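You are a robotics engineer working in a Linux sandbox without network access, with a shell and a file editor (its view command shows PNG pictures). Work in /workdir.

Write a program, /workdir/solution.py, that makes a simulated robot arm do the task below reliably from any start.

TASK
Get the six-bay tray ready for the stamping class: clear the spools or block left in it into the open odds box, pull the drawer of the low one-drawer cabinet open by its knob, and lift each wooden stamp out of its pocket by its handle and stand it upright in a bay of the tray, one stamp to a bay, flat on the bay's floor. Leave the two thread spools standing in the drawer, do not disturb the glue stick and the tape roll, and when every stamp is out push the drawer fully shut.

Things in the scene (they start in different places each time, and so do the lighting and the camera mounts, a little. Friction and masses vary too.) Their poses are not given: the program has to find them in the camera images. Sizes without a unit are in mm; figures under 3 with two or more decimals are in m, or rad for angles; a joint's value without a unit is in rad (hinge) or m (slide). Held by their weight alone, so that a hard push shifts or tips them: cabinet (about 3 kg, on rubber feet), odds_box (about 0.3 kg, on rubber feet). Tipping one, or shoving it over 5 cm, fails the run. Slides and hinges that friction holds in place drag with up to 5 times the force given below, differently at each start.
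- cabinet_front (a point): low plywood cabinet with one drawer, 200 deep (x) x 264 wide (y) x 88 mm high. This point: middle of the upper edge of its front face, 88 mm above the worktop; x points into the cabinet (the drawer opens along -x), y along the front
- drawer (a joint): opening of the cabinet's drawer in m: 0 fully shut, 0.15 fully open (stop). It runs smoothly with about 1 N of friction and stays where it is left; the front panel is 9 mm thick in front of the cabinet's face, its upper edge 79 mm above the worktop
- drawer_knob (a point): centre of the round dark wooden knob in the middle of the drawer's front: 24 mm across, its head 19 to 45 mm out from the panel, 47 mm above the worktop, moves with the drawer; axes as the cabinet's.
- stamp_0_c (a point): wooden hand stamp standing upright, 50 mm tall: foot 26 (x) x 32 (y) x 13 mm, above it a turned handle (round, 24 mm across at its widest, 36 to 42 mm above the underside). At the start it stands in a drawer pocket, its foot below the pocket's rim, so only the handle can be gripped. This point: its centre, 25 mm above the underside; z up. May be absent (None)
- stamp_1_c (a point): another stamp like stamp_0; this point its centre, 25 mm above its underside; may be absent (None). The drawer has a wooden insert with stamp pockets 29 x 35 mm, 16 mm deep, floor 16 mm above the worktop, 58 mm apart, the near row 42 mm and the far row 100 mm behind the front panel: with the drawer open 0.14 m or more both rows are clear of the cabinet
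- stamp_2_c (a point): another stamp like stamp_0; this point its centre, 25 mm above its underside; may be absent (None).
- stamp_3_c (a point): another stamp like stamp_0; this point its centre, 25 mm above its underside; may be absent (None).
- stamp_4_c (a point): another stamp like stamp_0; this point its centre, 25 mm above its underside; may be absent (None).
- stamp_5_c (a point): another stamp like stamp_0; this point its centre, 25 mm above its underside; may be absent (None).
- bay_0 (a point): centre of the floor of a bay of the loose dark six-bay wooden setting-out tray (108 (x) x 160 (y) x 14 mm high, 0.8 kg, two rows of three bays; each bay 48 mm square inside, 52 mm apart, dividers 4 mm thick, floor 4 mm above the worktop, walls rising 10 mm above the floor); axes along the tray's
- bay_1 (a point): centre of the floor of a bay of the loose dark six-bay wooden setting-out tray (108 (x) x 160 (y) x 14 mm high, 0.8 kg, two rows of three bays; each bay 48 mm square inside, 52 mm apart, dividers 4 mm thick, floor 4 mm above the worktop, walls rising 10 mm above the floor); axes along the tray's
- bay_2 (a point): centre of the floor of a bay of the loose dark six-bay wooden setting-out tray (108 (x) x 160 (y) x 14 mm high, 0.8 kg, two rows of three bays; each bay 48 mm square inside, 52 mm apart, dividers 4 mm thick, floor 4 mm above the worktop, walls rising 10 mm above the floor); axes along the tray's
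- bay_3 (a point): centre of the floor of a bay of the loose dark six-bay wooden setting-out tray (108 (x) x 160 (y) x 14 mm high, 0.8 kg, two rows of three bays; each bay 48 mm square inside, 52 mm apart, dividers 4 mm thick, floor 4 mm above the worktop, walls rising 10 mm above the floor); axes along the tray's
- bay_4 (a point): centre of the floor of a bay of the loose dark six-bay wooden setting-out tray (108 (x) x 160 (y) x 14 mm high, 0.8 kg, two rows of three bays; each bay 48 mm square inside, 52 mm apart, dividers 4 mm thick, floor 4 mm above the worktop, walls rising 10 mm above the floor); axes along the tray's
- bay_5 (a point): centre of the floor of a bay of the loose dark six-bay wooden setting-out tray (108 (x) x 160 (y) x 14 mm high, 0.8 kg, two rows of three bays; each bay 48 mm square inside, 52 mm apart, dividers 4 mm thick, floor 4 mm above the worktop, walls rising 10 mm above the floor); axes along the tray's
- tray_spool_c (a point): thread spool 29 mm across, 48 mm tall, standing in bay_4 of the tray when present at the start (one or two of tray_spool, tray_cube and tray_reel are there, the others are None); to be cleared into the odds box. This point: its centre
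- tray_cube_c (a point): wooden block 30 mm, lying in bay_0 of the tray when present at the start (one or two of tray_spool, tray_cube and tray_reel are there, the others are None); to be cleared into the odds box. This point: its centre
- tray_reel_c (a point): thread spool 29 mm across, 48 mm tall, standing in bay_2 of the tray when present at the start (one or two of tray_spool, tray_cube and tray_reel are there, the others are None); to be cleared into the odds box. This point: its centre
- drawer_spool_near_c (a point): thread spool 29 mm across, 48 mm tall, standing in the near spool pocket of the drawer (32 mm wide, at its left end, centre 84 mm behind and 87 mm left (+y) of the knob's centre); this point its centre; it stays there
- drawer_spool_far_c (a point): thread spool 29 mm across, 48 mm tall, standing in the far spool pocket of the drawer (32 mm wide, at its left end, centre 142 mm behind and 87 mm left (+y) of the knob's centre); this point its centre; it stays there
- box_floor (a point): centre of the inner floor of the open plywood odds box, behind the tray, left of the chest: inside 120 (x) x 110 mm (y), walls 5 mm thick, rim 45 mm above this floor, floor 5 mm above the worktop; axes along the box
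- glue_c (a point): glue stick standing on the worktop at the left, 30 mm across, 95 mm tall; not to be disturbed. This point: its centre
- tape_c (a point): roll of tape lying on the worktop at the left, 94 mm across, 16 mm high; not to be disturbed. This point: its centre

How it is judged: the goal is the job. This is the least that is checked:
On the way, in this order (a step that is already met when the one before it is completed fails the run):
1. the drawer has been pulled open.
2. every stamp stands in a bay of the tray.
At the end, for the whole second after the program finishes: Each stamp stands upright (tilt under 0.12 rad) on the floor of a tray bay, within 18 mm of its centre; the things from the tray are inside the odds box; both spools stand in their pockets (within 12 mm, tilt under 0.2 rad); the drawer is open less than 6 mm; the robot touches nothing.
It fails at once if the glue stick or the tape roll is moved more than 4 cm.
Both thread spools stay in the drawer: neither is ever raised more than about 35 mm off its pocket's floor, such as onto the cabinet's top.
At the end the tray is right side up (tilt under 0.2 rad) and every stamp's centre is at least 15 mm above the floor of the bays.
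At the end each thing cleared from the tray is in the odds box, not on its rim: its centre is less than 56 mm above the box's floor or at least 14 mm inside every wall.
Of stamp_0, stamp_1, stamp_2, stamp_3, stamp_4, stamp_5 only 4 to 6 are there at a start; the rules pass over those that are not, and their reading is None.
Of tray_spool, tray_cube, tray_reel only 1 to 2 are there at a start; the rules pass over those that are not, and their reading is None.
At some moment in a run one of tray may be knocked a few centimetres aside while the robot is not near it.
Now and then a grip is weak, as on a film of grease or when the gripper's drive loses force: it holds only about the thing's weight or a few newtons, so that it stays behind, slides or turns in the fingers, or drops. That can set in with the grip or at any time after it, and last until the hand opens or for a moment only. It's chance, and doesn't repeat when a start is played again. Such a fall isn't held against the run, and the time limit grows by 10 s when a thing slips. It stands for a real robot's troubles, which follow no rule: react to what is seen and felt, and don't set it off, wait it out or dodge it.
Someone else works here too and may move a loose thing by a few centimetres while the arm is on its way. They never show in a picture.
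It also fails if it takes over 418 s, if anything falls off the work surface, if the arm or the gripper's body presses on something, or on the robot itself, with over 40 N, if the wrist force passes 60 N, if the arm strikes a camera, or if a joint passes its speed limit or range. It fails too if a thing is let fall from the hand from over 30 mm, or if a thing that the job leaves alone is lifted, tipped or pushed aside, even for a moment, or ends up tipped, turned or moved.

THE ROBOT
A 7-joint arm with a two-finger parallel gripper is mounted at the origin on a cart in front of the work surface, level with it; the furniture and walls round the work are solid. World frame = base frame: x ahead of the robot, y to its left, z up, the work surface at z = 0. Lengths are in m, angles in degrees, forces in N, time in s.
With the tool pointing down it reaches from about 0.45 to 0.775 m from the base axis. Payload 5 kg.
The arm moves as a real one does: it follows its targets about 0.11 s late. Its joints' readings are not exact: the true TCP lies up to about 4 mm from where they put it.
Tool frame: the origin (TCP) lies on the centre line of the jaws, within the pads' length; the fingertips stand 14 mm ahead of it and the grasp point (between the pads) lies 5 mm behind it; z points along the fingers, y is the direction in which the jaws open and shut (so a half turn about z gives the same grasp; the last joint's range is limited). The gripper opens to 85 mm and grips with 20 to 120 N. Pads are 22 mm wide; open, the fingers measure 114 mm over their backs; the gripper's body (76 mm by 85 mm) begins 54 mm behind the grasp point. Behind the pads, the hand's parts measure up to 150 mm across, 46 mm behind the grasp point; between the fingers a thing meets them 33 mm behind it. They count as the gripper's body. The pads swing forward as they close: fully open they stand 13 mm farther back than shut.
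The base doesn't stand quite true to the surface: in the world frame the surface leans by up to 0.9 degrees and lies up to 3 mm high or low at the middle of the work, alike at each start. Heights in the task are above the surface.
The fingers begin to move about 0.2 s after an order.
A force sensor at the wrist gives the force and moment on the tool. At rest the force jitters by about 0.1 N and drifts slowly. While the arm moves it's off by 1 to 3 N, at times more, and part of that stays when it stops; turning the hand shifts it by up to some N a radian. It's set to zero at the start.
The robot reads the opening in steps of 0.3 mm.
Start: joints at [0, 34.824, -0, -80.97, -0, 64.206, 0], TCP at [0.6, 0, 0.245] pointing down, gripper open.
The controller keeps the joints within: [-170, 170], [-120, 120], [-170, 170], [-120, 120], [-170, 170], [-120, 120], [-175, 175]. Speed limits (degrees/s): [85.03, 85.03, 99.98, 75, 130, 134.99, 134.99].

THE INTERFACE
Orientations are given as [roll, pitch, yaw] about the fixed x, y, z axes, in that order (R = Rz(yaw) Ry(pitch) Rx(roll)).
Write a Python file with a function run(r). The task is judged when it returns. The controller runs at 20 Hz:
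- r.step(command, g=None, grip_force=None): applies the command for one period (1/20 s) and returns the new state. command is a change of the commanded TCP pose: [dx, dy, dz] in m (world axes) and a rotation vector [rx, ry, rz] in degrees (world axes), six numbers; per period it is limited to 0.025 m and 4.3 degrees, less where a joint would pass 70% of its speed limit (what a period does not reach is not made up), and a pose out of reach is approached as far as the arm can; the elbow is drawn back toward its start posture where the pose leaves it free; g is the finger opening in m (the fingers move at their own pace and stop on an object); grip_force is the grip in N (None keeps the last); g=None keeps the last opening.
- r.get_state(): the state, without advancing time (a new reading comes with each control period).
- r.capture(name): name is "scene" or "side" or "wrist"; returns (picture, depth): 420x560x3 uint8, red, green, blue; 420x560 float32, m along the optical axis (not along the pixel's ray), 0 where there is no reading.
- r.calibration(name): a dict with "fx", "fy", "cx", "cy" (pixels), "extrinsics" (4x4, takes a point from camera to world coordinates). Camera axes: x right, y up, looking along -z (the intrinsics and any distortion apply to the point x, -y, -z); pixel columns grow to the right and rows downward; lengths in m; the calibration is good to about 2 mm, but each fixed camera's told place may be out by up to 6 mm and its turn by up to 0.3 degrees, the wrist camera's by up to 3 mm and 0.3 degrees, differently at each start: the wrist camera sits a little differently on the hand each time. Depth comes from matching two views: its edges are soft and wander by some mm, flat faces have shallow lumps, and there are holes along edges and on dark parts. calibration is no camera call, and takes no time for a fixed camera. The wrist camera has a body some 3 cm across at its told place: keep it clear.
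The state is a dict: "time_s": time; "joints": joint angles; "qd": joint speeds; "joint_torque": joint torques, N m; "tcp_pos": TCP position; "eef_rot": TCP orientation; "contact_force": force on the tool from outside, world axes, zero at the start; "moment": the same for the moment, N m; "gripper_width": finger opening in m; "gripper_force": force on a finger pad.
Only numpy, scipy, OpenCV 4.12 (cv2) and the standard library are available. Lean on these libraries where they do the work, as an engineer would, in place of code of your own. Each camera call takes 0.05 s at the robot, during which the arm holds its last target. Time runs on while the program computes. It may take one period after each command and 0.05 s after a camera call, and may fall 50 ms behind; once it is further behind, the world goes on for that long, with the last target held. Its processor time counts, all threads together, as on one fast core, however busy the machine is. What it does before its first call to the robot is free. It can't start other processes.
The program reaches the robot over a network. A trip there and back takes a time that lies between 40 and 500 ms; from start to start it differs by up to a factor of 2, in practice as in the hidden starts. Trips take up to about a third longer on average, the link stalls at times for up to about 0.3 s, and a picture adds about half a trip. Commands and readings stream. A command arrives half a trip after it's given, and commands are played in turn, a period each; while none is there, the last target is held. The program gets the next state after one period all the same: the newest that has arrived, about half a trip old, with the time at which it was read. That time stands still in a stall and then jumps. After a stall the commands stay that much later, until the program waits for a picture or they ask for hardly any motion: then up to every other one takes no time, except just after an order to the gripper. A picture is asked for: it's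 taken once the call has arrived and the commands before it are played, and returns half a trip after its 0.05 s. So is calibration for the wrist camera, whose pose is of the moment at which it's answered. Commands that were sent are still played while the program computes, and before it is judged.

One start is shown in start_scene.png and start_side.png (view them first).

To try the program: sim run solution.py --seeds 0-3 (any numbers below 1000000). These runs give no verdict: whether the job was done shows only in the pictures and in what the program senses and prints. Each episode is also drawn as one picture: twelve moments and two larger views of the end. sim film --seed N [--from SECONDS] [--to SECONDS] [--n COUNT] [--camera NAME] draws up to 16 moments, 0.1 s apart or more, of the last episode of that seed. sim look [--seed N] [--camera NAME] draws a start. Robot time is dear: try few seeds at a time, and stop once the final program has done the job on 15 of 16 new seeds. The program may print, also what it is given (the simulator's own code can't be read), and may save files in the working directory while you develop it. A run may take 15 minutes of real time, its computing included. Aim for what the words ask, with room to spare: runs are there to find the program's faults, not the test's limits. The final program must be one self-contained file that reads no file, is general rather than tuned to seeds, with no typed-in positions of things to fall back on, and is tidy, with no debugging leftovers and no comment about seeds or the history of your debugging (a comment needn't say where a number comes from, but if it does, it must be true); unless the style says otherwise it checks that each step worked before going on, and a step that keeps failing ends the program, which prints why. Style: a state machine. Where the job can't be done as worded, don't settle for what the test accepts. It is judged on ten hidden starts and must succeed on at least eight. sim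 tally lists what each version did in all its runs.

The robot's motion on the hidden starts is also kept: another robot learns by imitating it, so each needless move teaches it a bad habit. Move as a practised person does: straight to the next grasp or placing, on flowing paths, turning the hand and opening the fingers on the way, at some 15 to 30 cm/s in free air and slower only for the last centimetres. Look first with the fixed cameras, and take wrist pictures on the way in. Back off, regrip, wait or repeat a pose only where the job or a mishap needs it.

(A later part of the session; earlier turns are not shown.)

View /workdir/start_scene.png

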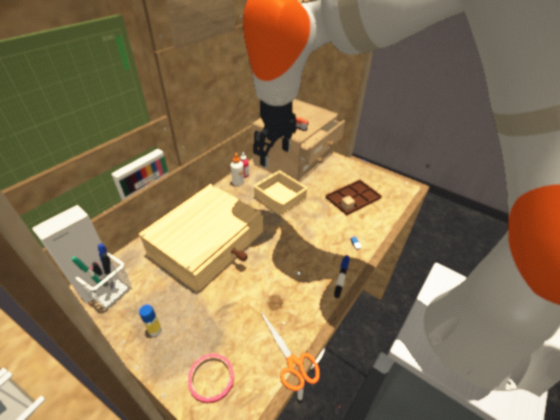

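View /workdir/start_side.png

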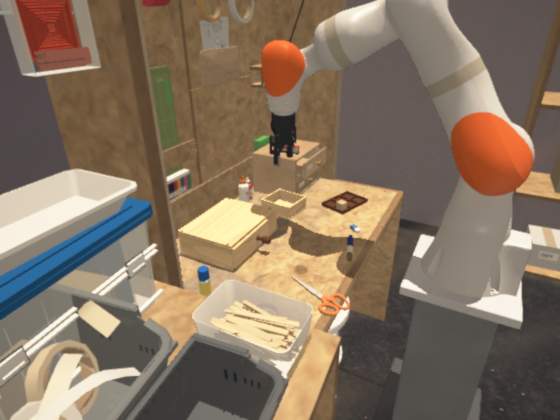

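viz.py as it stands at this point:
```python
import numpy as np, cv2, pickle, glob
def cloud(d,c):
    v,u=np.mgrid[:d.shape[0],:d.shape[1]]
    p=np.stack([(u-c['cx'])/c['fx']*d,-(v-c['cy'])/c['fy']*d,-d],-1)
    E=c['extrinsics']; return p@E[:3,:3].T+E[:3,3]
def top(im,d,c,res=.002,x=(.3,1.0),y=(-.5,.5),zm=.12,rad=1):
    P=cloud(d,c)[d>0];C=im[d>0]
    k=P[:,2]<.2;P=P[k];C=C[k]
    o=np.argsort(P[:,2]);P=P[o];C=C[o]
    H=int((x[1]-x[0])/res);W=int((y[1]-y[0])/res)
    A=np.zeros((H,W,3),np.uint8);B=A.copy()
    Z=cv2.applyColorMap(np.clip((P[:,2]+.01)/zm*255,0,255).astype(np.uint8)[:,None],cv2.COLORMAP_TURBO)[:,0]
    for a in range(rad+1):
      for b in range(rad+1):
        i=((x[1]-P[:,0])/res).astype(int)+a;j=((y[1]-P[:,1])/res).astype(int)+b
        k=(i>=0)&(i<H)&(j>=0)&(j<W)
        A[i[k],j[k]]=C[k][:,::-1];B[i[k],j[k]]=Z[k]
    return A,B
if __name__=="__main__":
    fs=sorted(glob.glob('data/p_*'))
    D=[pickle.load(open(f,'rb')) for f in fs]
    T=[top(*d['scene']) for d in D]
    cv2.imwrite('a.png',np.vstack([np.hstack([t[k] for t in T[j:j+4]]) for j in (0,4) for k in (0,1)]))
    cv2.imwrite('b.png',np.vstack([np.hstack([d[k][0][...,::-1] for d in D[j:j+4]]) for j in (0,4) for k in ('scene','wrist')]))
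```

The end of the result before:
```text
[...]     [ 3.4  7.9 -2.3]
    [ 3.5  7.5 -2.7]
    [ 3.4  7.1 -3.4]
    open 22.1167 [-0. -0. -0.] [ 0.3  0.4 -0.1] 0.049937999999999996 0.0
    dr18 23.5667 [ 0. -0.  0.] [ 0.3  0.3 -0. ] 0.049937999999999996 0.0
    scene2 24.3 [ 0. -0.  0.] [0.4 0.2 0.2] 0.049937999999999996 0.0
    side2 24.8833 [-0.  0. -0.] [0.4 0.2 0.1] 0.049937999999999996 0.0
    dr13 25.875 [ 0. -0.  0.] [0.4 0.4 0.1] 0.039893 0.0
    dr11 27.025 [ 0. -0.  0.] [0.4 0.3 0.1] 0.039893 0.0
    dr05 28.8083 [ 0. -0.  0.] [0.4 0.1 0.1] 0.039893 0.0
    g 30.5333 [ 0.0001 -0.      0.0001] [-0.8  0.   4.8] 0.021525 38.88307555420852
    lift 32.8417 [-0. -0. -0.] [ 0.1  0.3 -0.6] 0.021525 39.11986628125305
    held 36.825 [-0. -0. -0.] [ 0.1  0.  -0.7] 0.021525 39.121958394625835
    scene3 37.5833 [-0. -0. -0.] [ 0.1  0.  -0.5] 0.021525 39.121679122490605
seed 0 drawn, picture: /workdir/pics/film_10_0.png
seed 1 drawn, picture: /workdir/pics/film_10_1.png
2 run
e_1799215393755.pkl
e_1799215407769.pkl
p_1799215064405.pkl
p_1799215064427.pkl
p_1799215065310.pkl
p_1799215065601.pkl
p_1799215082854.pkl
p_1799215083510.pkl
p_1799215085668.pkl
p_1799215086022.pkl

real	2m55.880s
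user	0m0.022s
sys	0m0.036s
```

```bash
cd /workdir; cat > v2.py <<'E'
from viz import *
for n,f in enumerate(sorted(glob.glob('data/e_*'))):
    log,st=pickle.load(open(f,'rb'))
    ims=[]
    for tag,im,d,c,s in log[2:]:
        im=im[...,::-1].copy();cv2.putText(im,tag,(5,20),0,.7,(0,255,0),2);ims.append(im)
    ims=[i for i,l in zip(ims,log[2:]) if l[0] not in('side2','dr05')]
    cv2.imwrite('ab'[n]+'.png',np.vstack([np.hstack(ims[i:i+4]) for i in range(0,16,4)]))
    if n==0:
      z=[]
      for tag,im,d,c,s in log:
        if tag in('tray18','tray12','knob','open','dr18','dr13','dr11','lift','held'):
            Z=cv2.applyColorMap(np.clip((cloud(d,c)[...,2]+.01)/(.11 if tag!='held' else .18)*255,0,255).astype(np.uint8),cv2.COLORMAP_TURBO);Z[d==0]=0;z.append(Z);print(tag,d[d>0].min())
      cv2.imwrite('c.png',np.vstack([np.hstack(z[i:i+3]) for i in range(0,9,3)]))
E
python3 v2.py
```

View /workdir/a.png

View /workdir/b.png

View /workdir/c.png

```text
tray18 0.07389983
tray12 0.073535964
knob 0.07386322
open 0.07407246
dr18 0.073882125
dr13 0.07401611
dr11 0.07384396
lift 0.073273875
held 0.07397468
```

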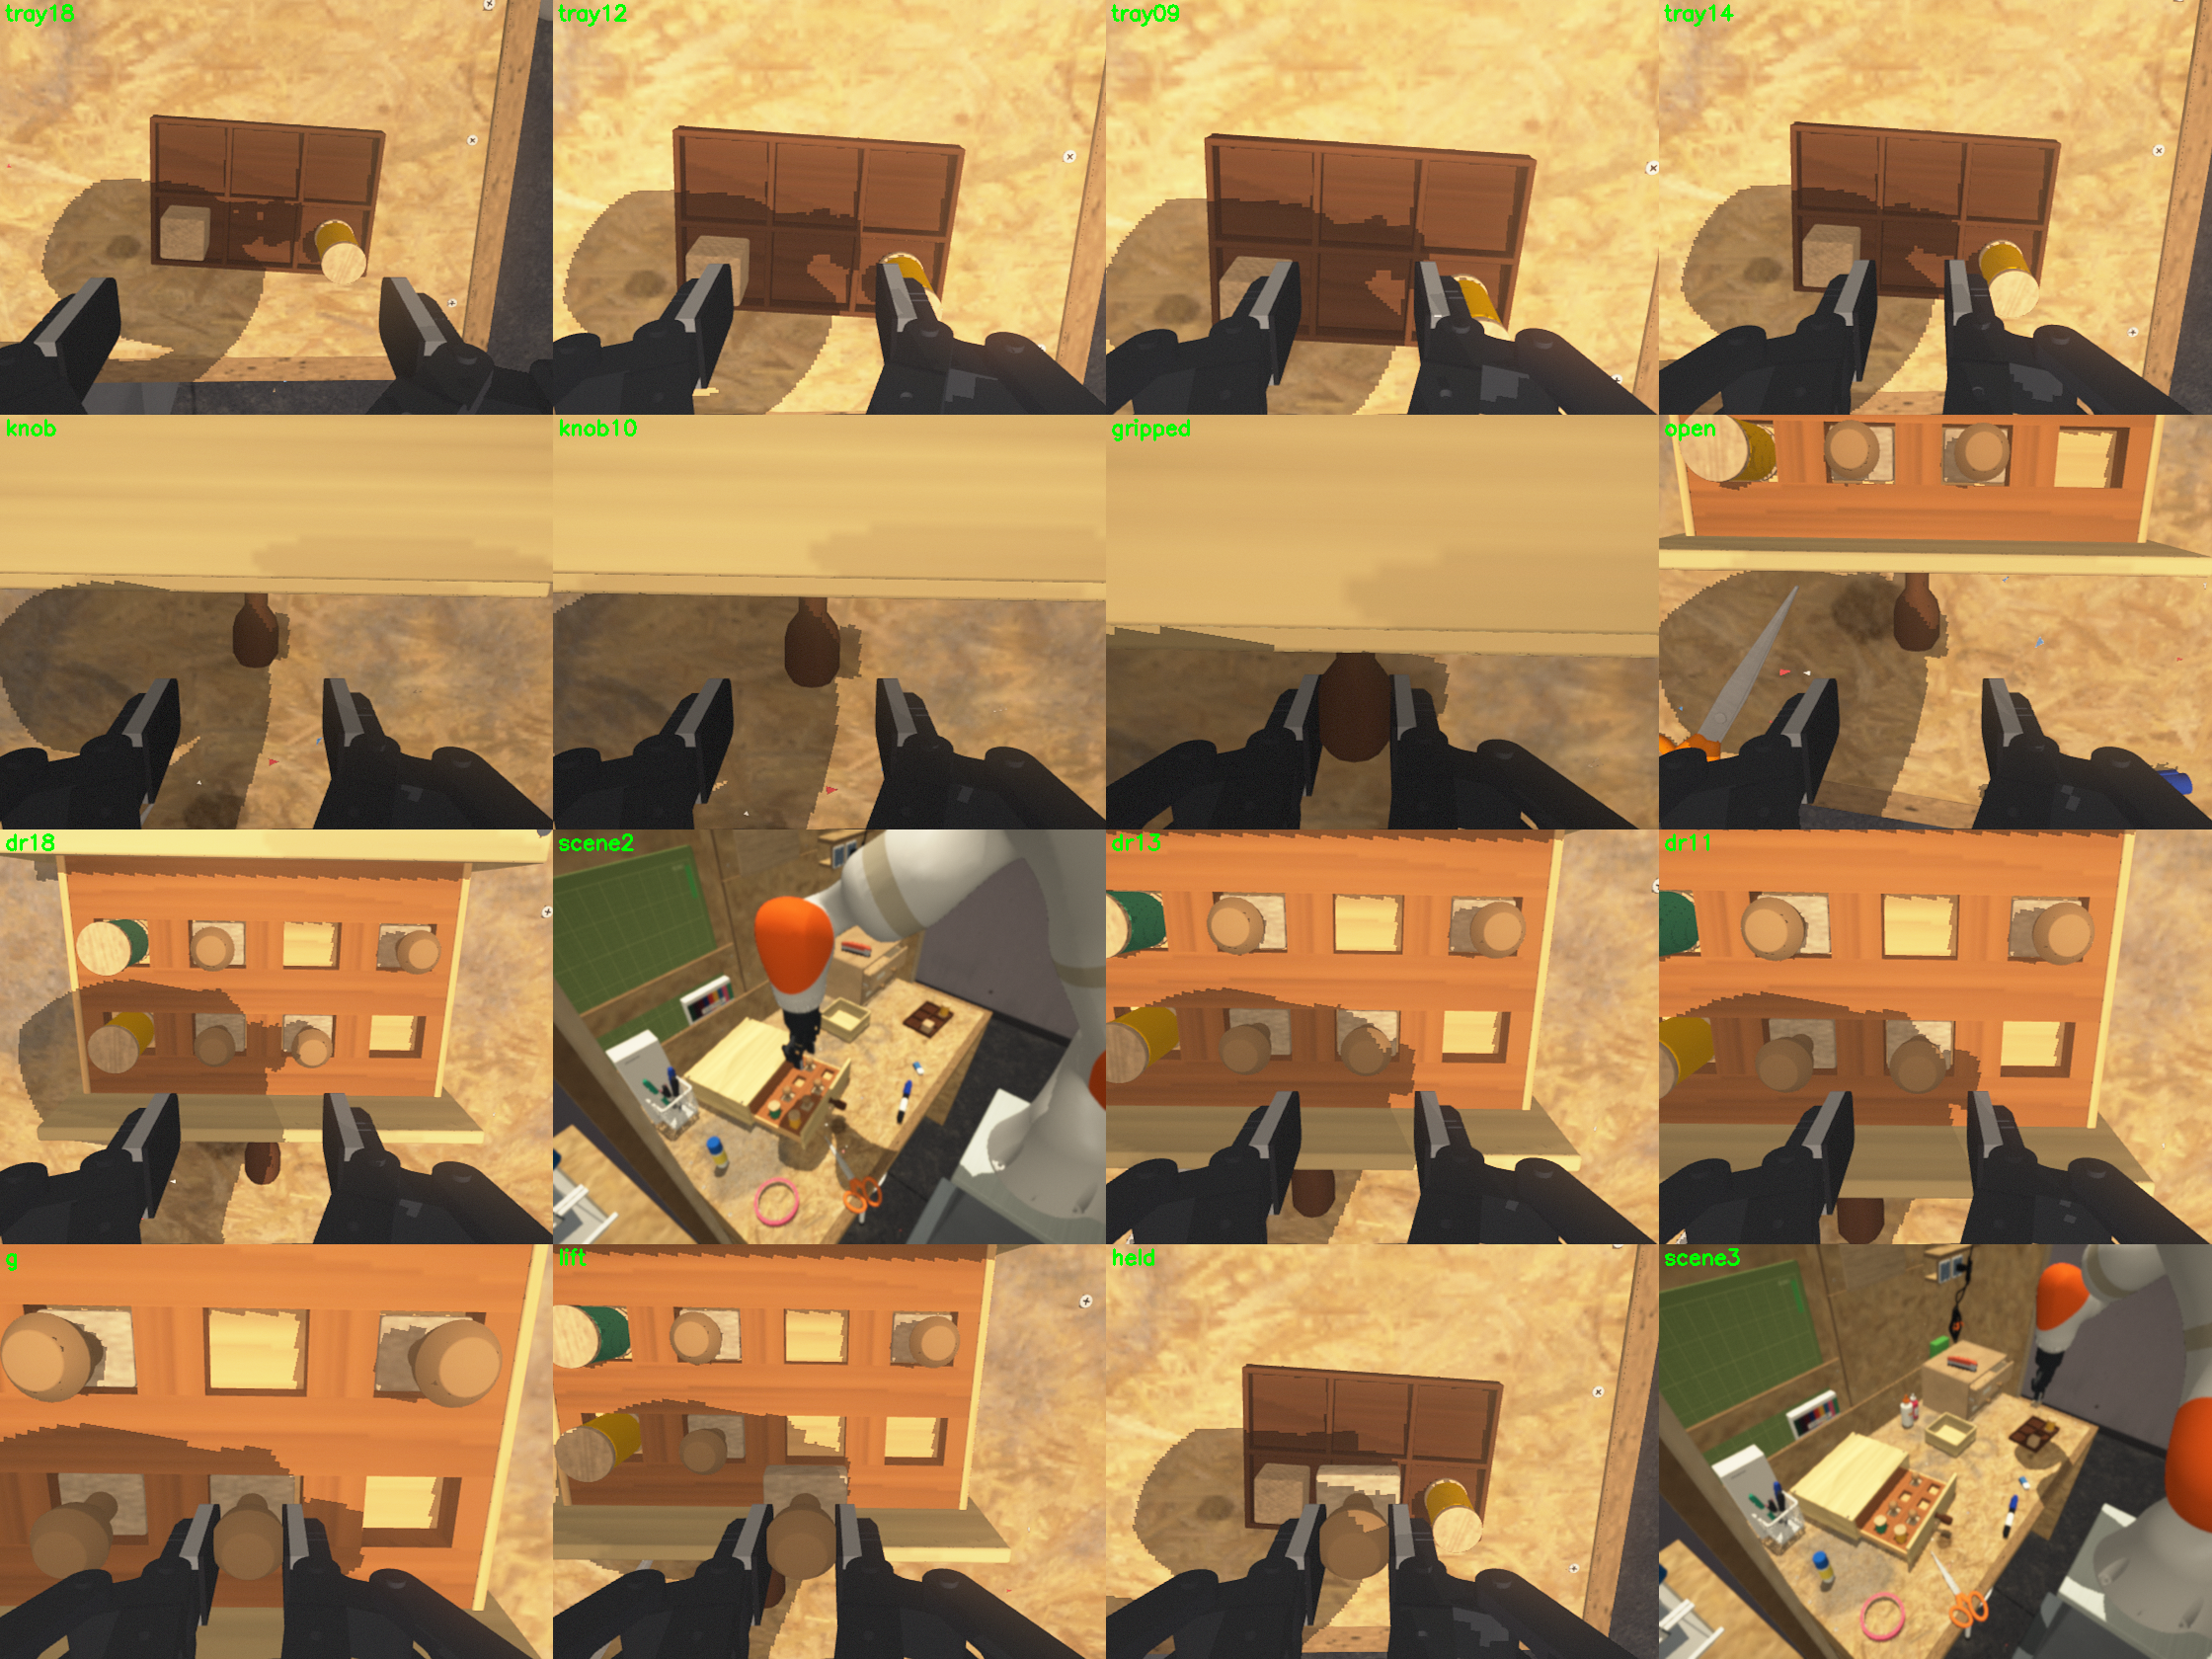

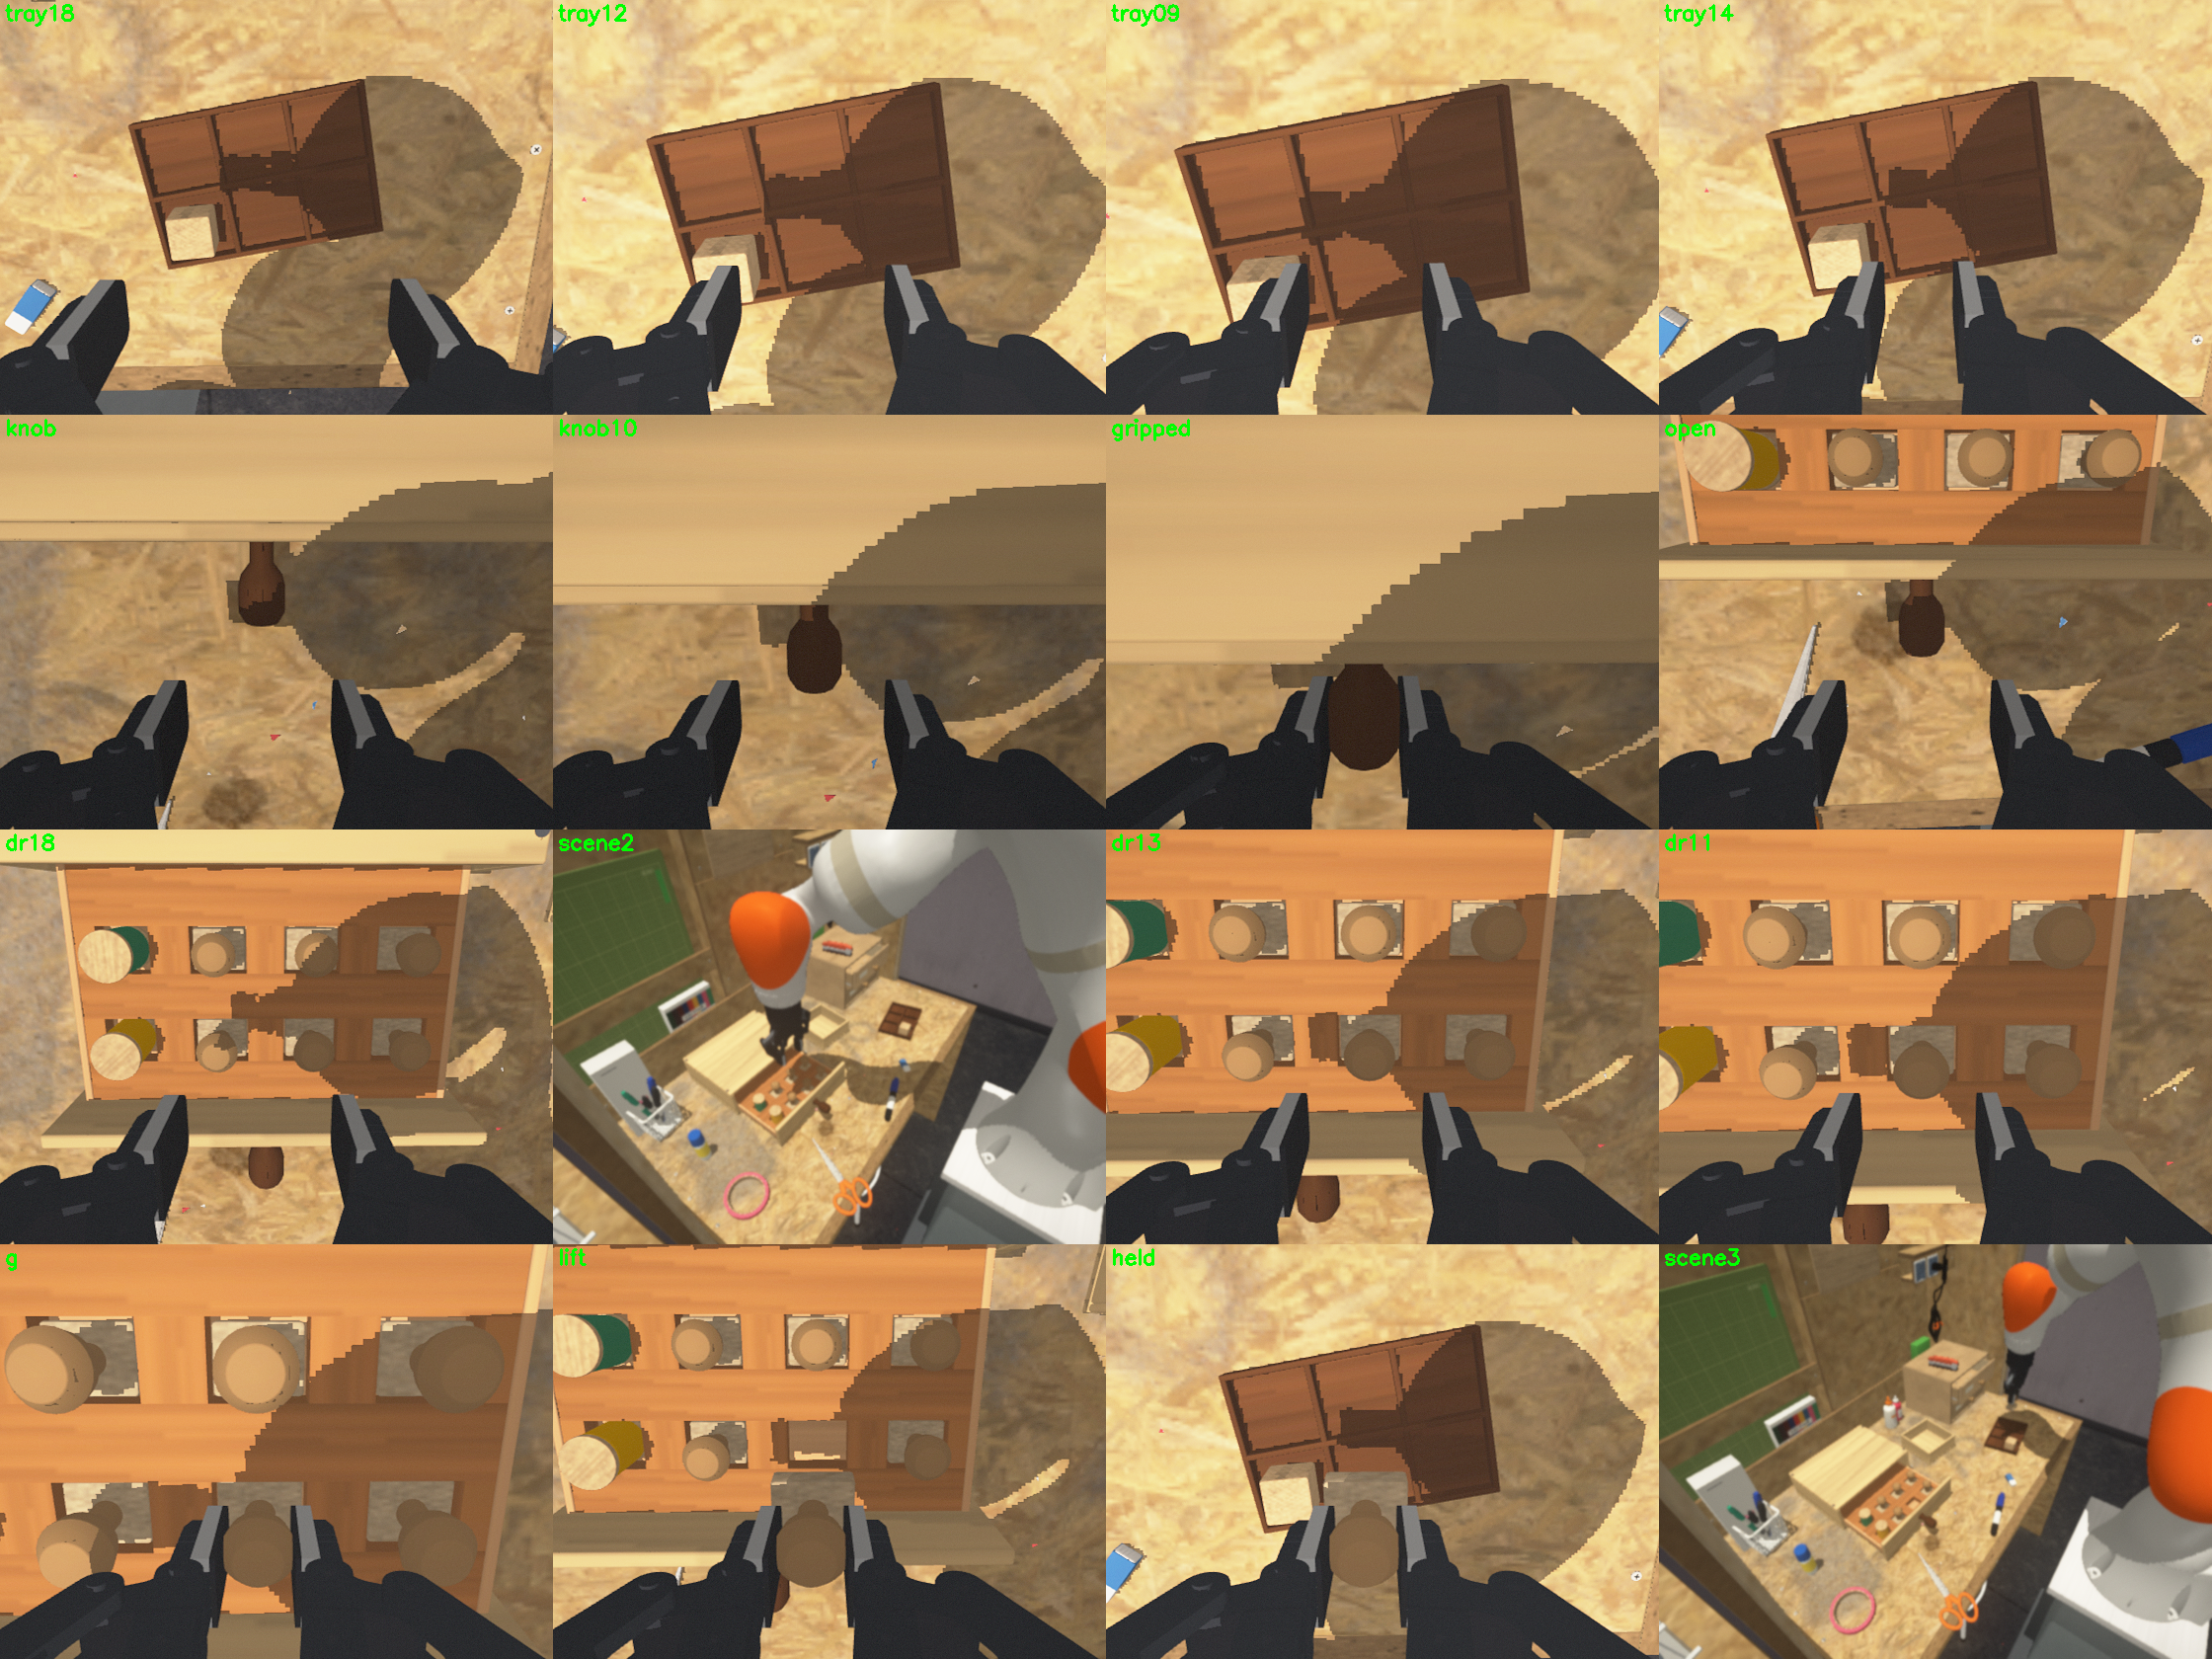

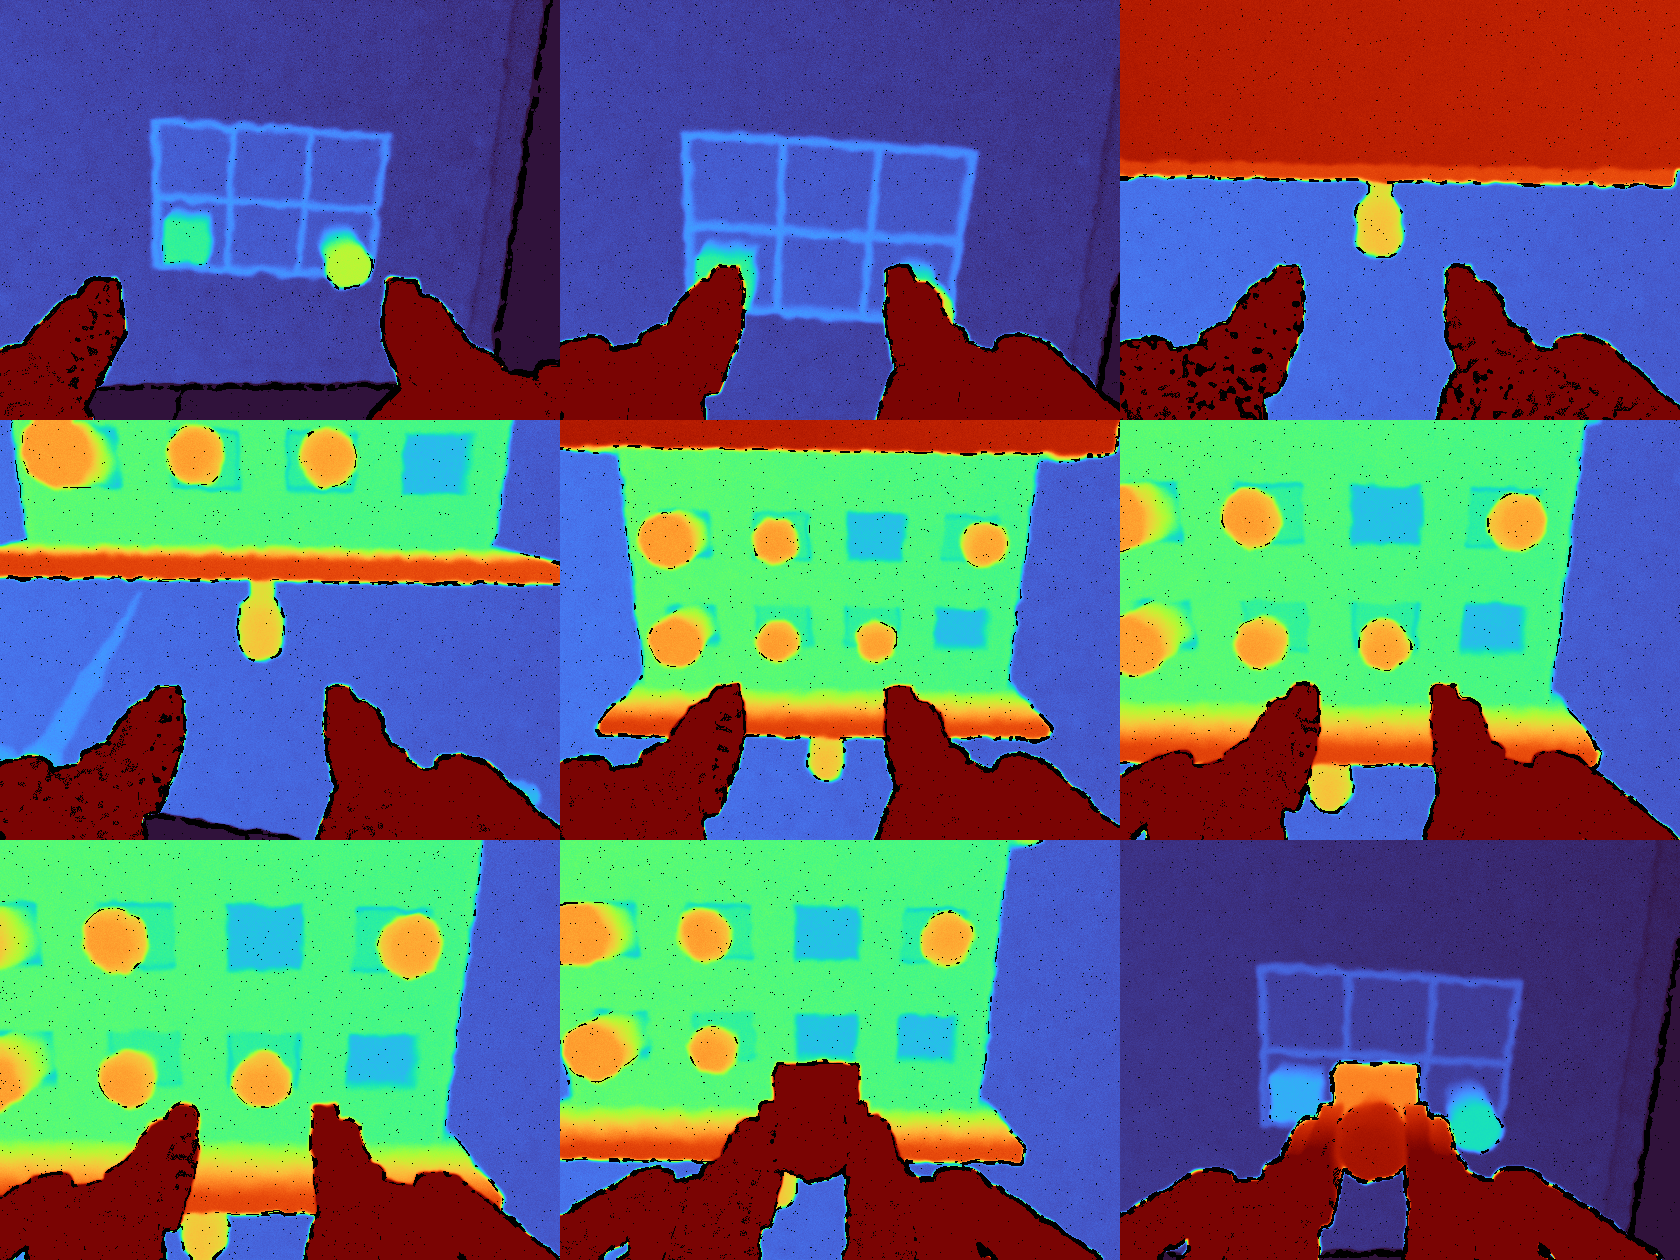

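```bash
cd /workdir; cat > v3.py <<'E'
from viz import *
from scipy.spatial.transform import Rotation as Rot
np.set_printoptions(precision=2,suppress=True,linewidth=150)
def tool(d,c,s):
    R=Rot.from_euler('xyz',s['eef_rot'],degrees=True).as_matrix()
    return (cloud(d,c)-s['tcp_pos'])@R*1000
def plane(P):
    P=P[abs(P[:,2])<.015]
    A=np.c_[P[:,0]-.55,P[:,1],np.ones(len(P))];k=np.ones(len(P),bool)
    for t in(.006,.004,.003,.002,.002):
        w=np.linalg.lstsq(A[k],P[k,2],rcond=None)[0];k=abs(A@w-P[:,2])<t
    return np.r_[np.degrees(w[:2]),w[2]*1000,np.std((A@w-P[:,2])[k])*1000]
for f in sorted(glob.glob('data/p_*')):
    D=pickle.load(open(f,'rb'));im,d,c=D['wrist'];T=tool(d,c,D['state'])
    o=[]
    dark=(im.max(-1)<50)|(np.ptp(im,axis=-1)<.18*im.max(-1))
    for sg in(1,-1):
        m=(d>0)&(d<.16)&(T[...,1]*sg>0)&(T[...,2]>-25)&(T[...,2]<5)
        m=cv2.erode(m.astype(np.uint8),np.ones((3,3)))>0
        Q=T[m];inner=Q[(abs(Q[:,0])<6)&(Q[:,2]<-6)]
        mm=dark&(cv2.dilate(m.astype(np.uint8),np.ones((15,15)))>0)
        v,u=np.nonzero(mm);v0=np.sort(v)[8];uu=u[v==v0+2];
        o+=[np.median(inner[:,1]),np.percentile(Q[:,0],90),v0,uu.min(),uu.max()]
    print(np.array(o),plane(cloud(d,c)[d>0]),plane(cloud(*D['scene'][1:])[(D['scene'][1]>0)&(cloud(*D['scene'][1:])[...,0]>.35)]))
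for f in sorted(glob.glob('data/e_*')):
    log,st=pickle.load(open(f,'rb'))
    for tag,im,d,c,s in log:
        if tag in('start','tray18','tray12','tray09','knob','open','dr18'):print(tag,plane(cloud(d,c)[d>0]))
        if tag=='held':
            T=tool(d,c,s)[d>0];T=T[(abs(T[:,1])<20)&(T[:,2]<60)]
            A=np.zeros((800,1200,3),np.uint8)
            for q in T:
                if abs(q[1])<4: cv2.circle(A,(int(300+q[0]*8),int(300+q[2]*8)),1,(255,255,255))
                cv2.circle(A,(int(900+q[1]*8),int(300+q[2]*8)),1,(255,int(np.clip(128+q[0]*8,0,255)),0))
            for k in range(20,1200,80): A[:,k]=80
            for k in range(60,800,80): A[k]=80
            A[300]=A[:,300]=A[:,900]=(0,0,255)
            cv2.imwrite('a.png',A)
    R=Rot.from_euler('xyz',s['eef_rot'],degrees=True).as_matrix();E=log[-2][3]['extrinsics'];print(R.T@(E[:3,3]-s['tcp_pos'])*1000)
t0=[l[4]['time_s'] for l in log if l[0]=='dr11'][0]
for cur,s in st:
    if t0+1<s['time_s']<t0+7.8: print(round(s['time_s'],2),(s['tcp_pos']-cur[:3])*1000,s['contact_force'],round(s['gripper_width']*1000,1),round(s['gripper_force'],1))
E
python3 v3.py
```

View /workdir/a.png

View /workdir/pics/film_10_0.png

```text
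Traceback (most recent call last):
  File "/workdir/v3.py", line 23, in <module>
    o+=[np.median(inner[:,1]),np.percentile(Q[:,0],90),v0,uu.min(),uu.max()]
                                                          ~~~~~~^^
ValueError: zero-size array to reduction operation minimum which has no identity
```

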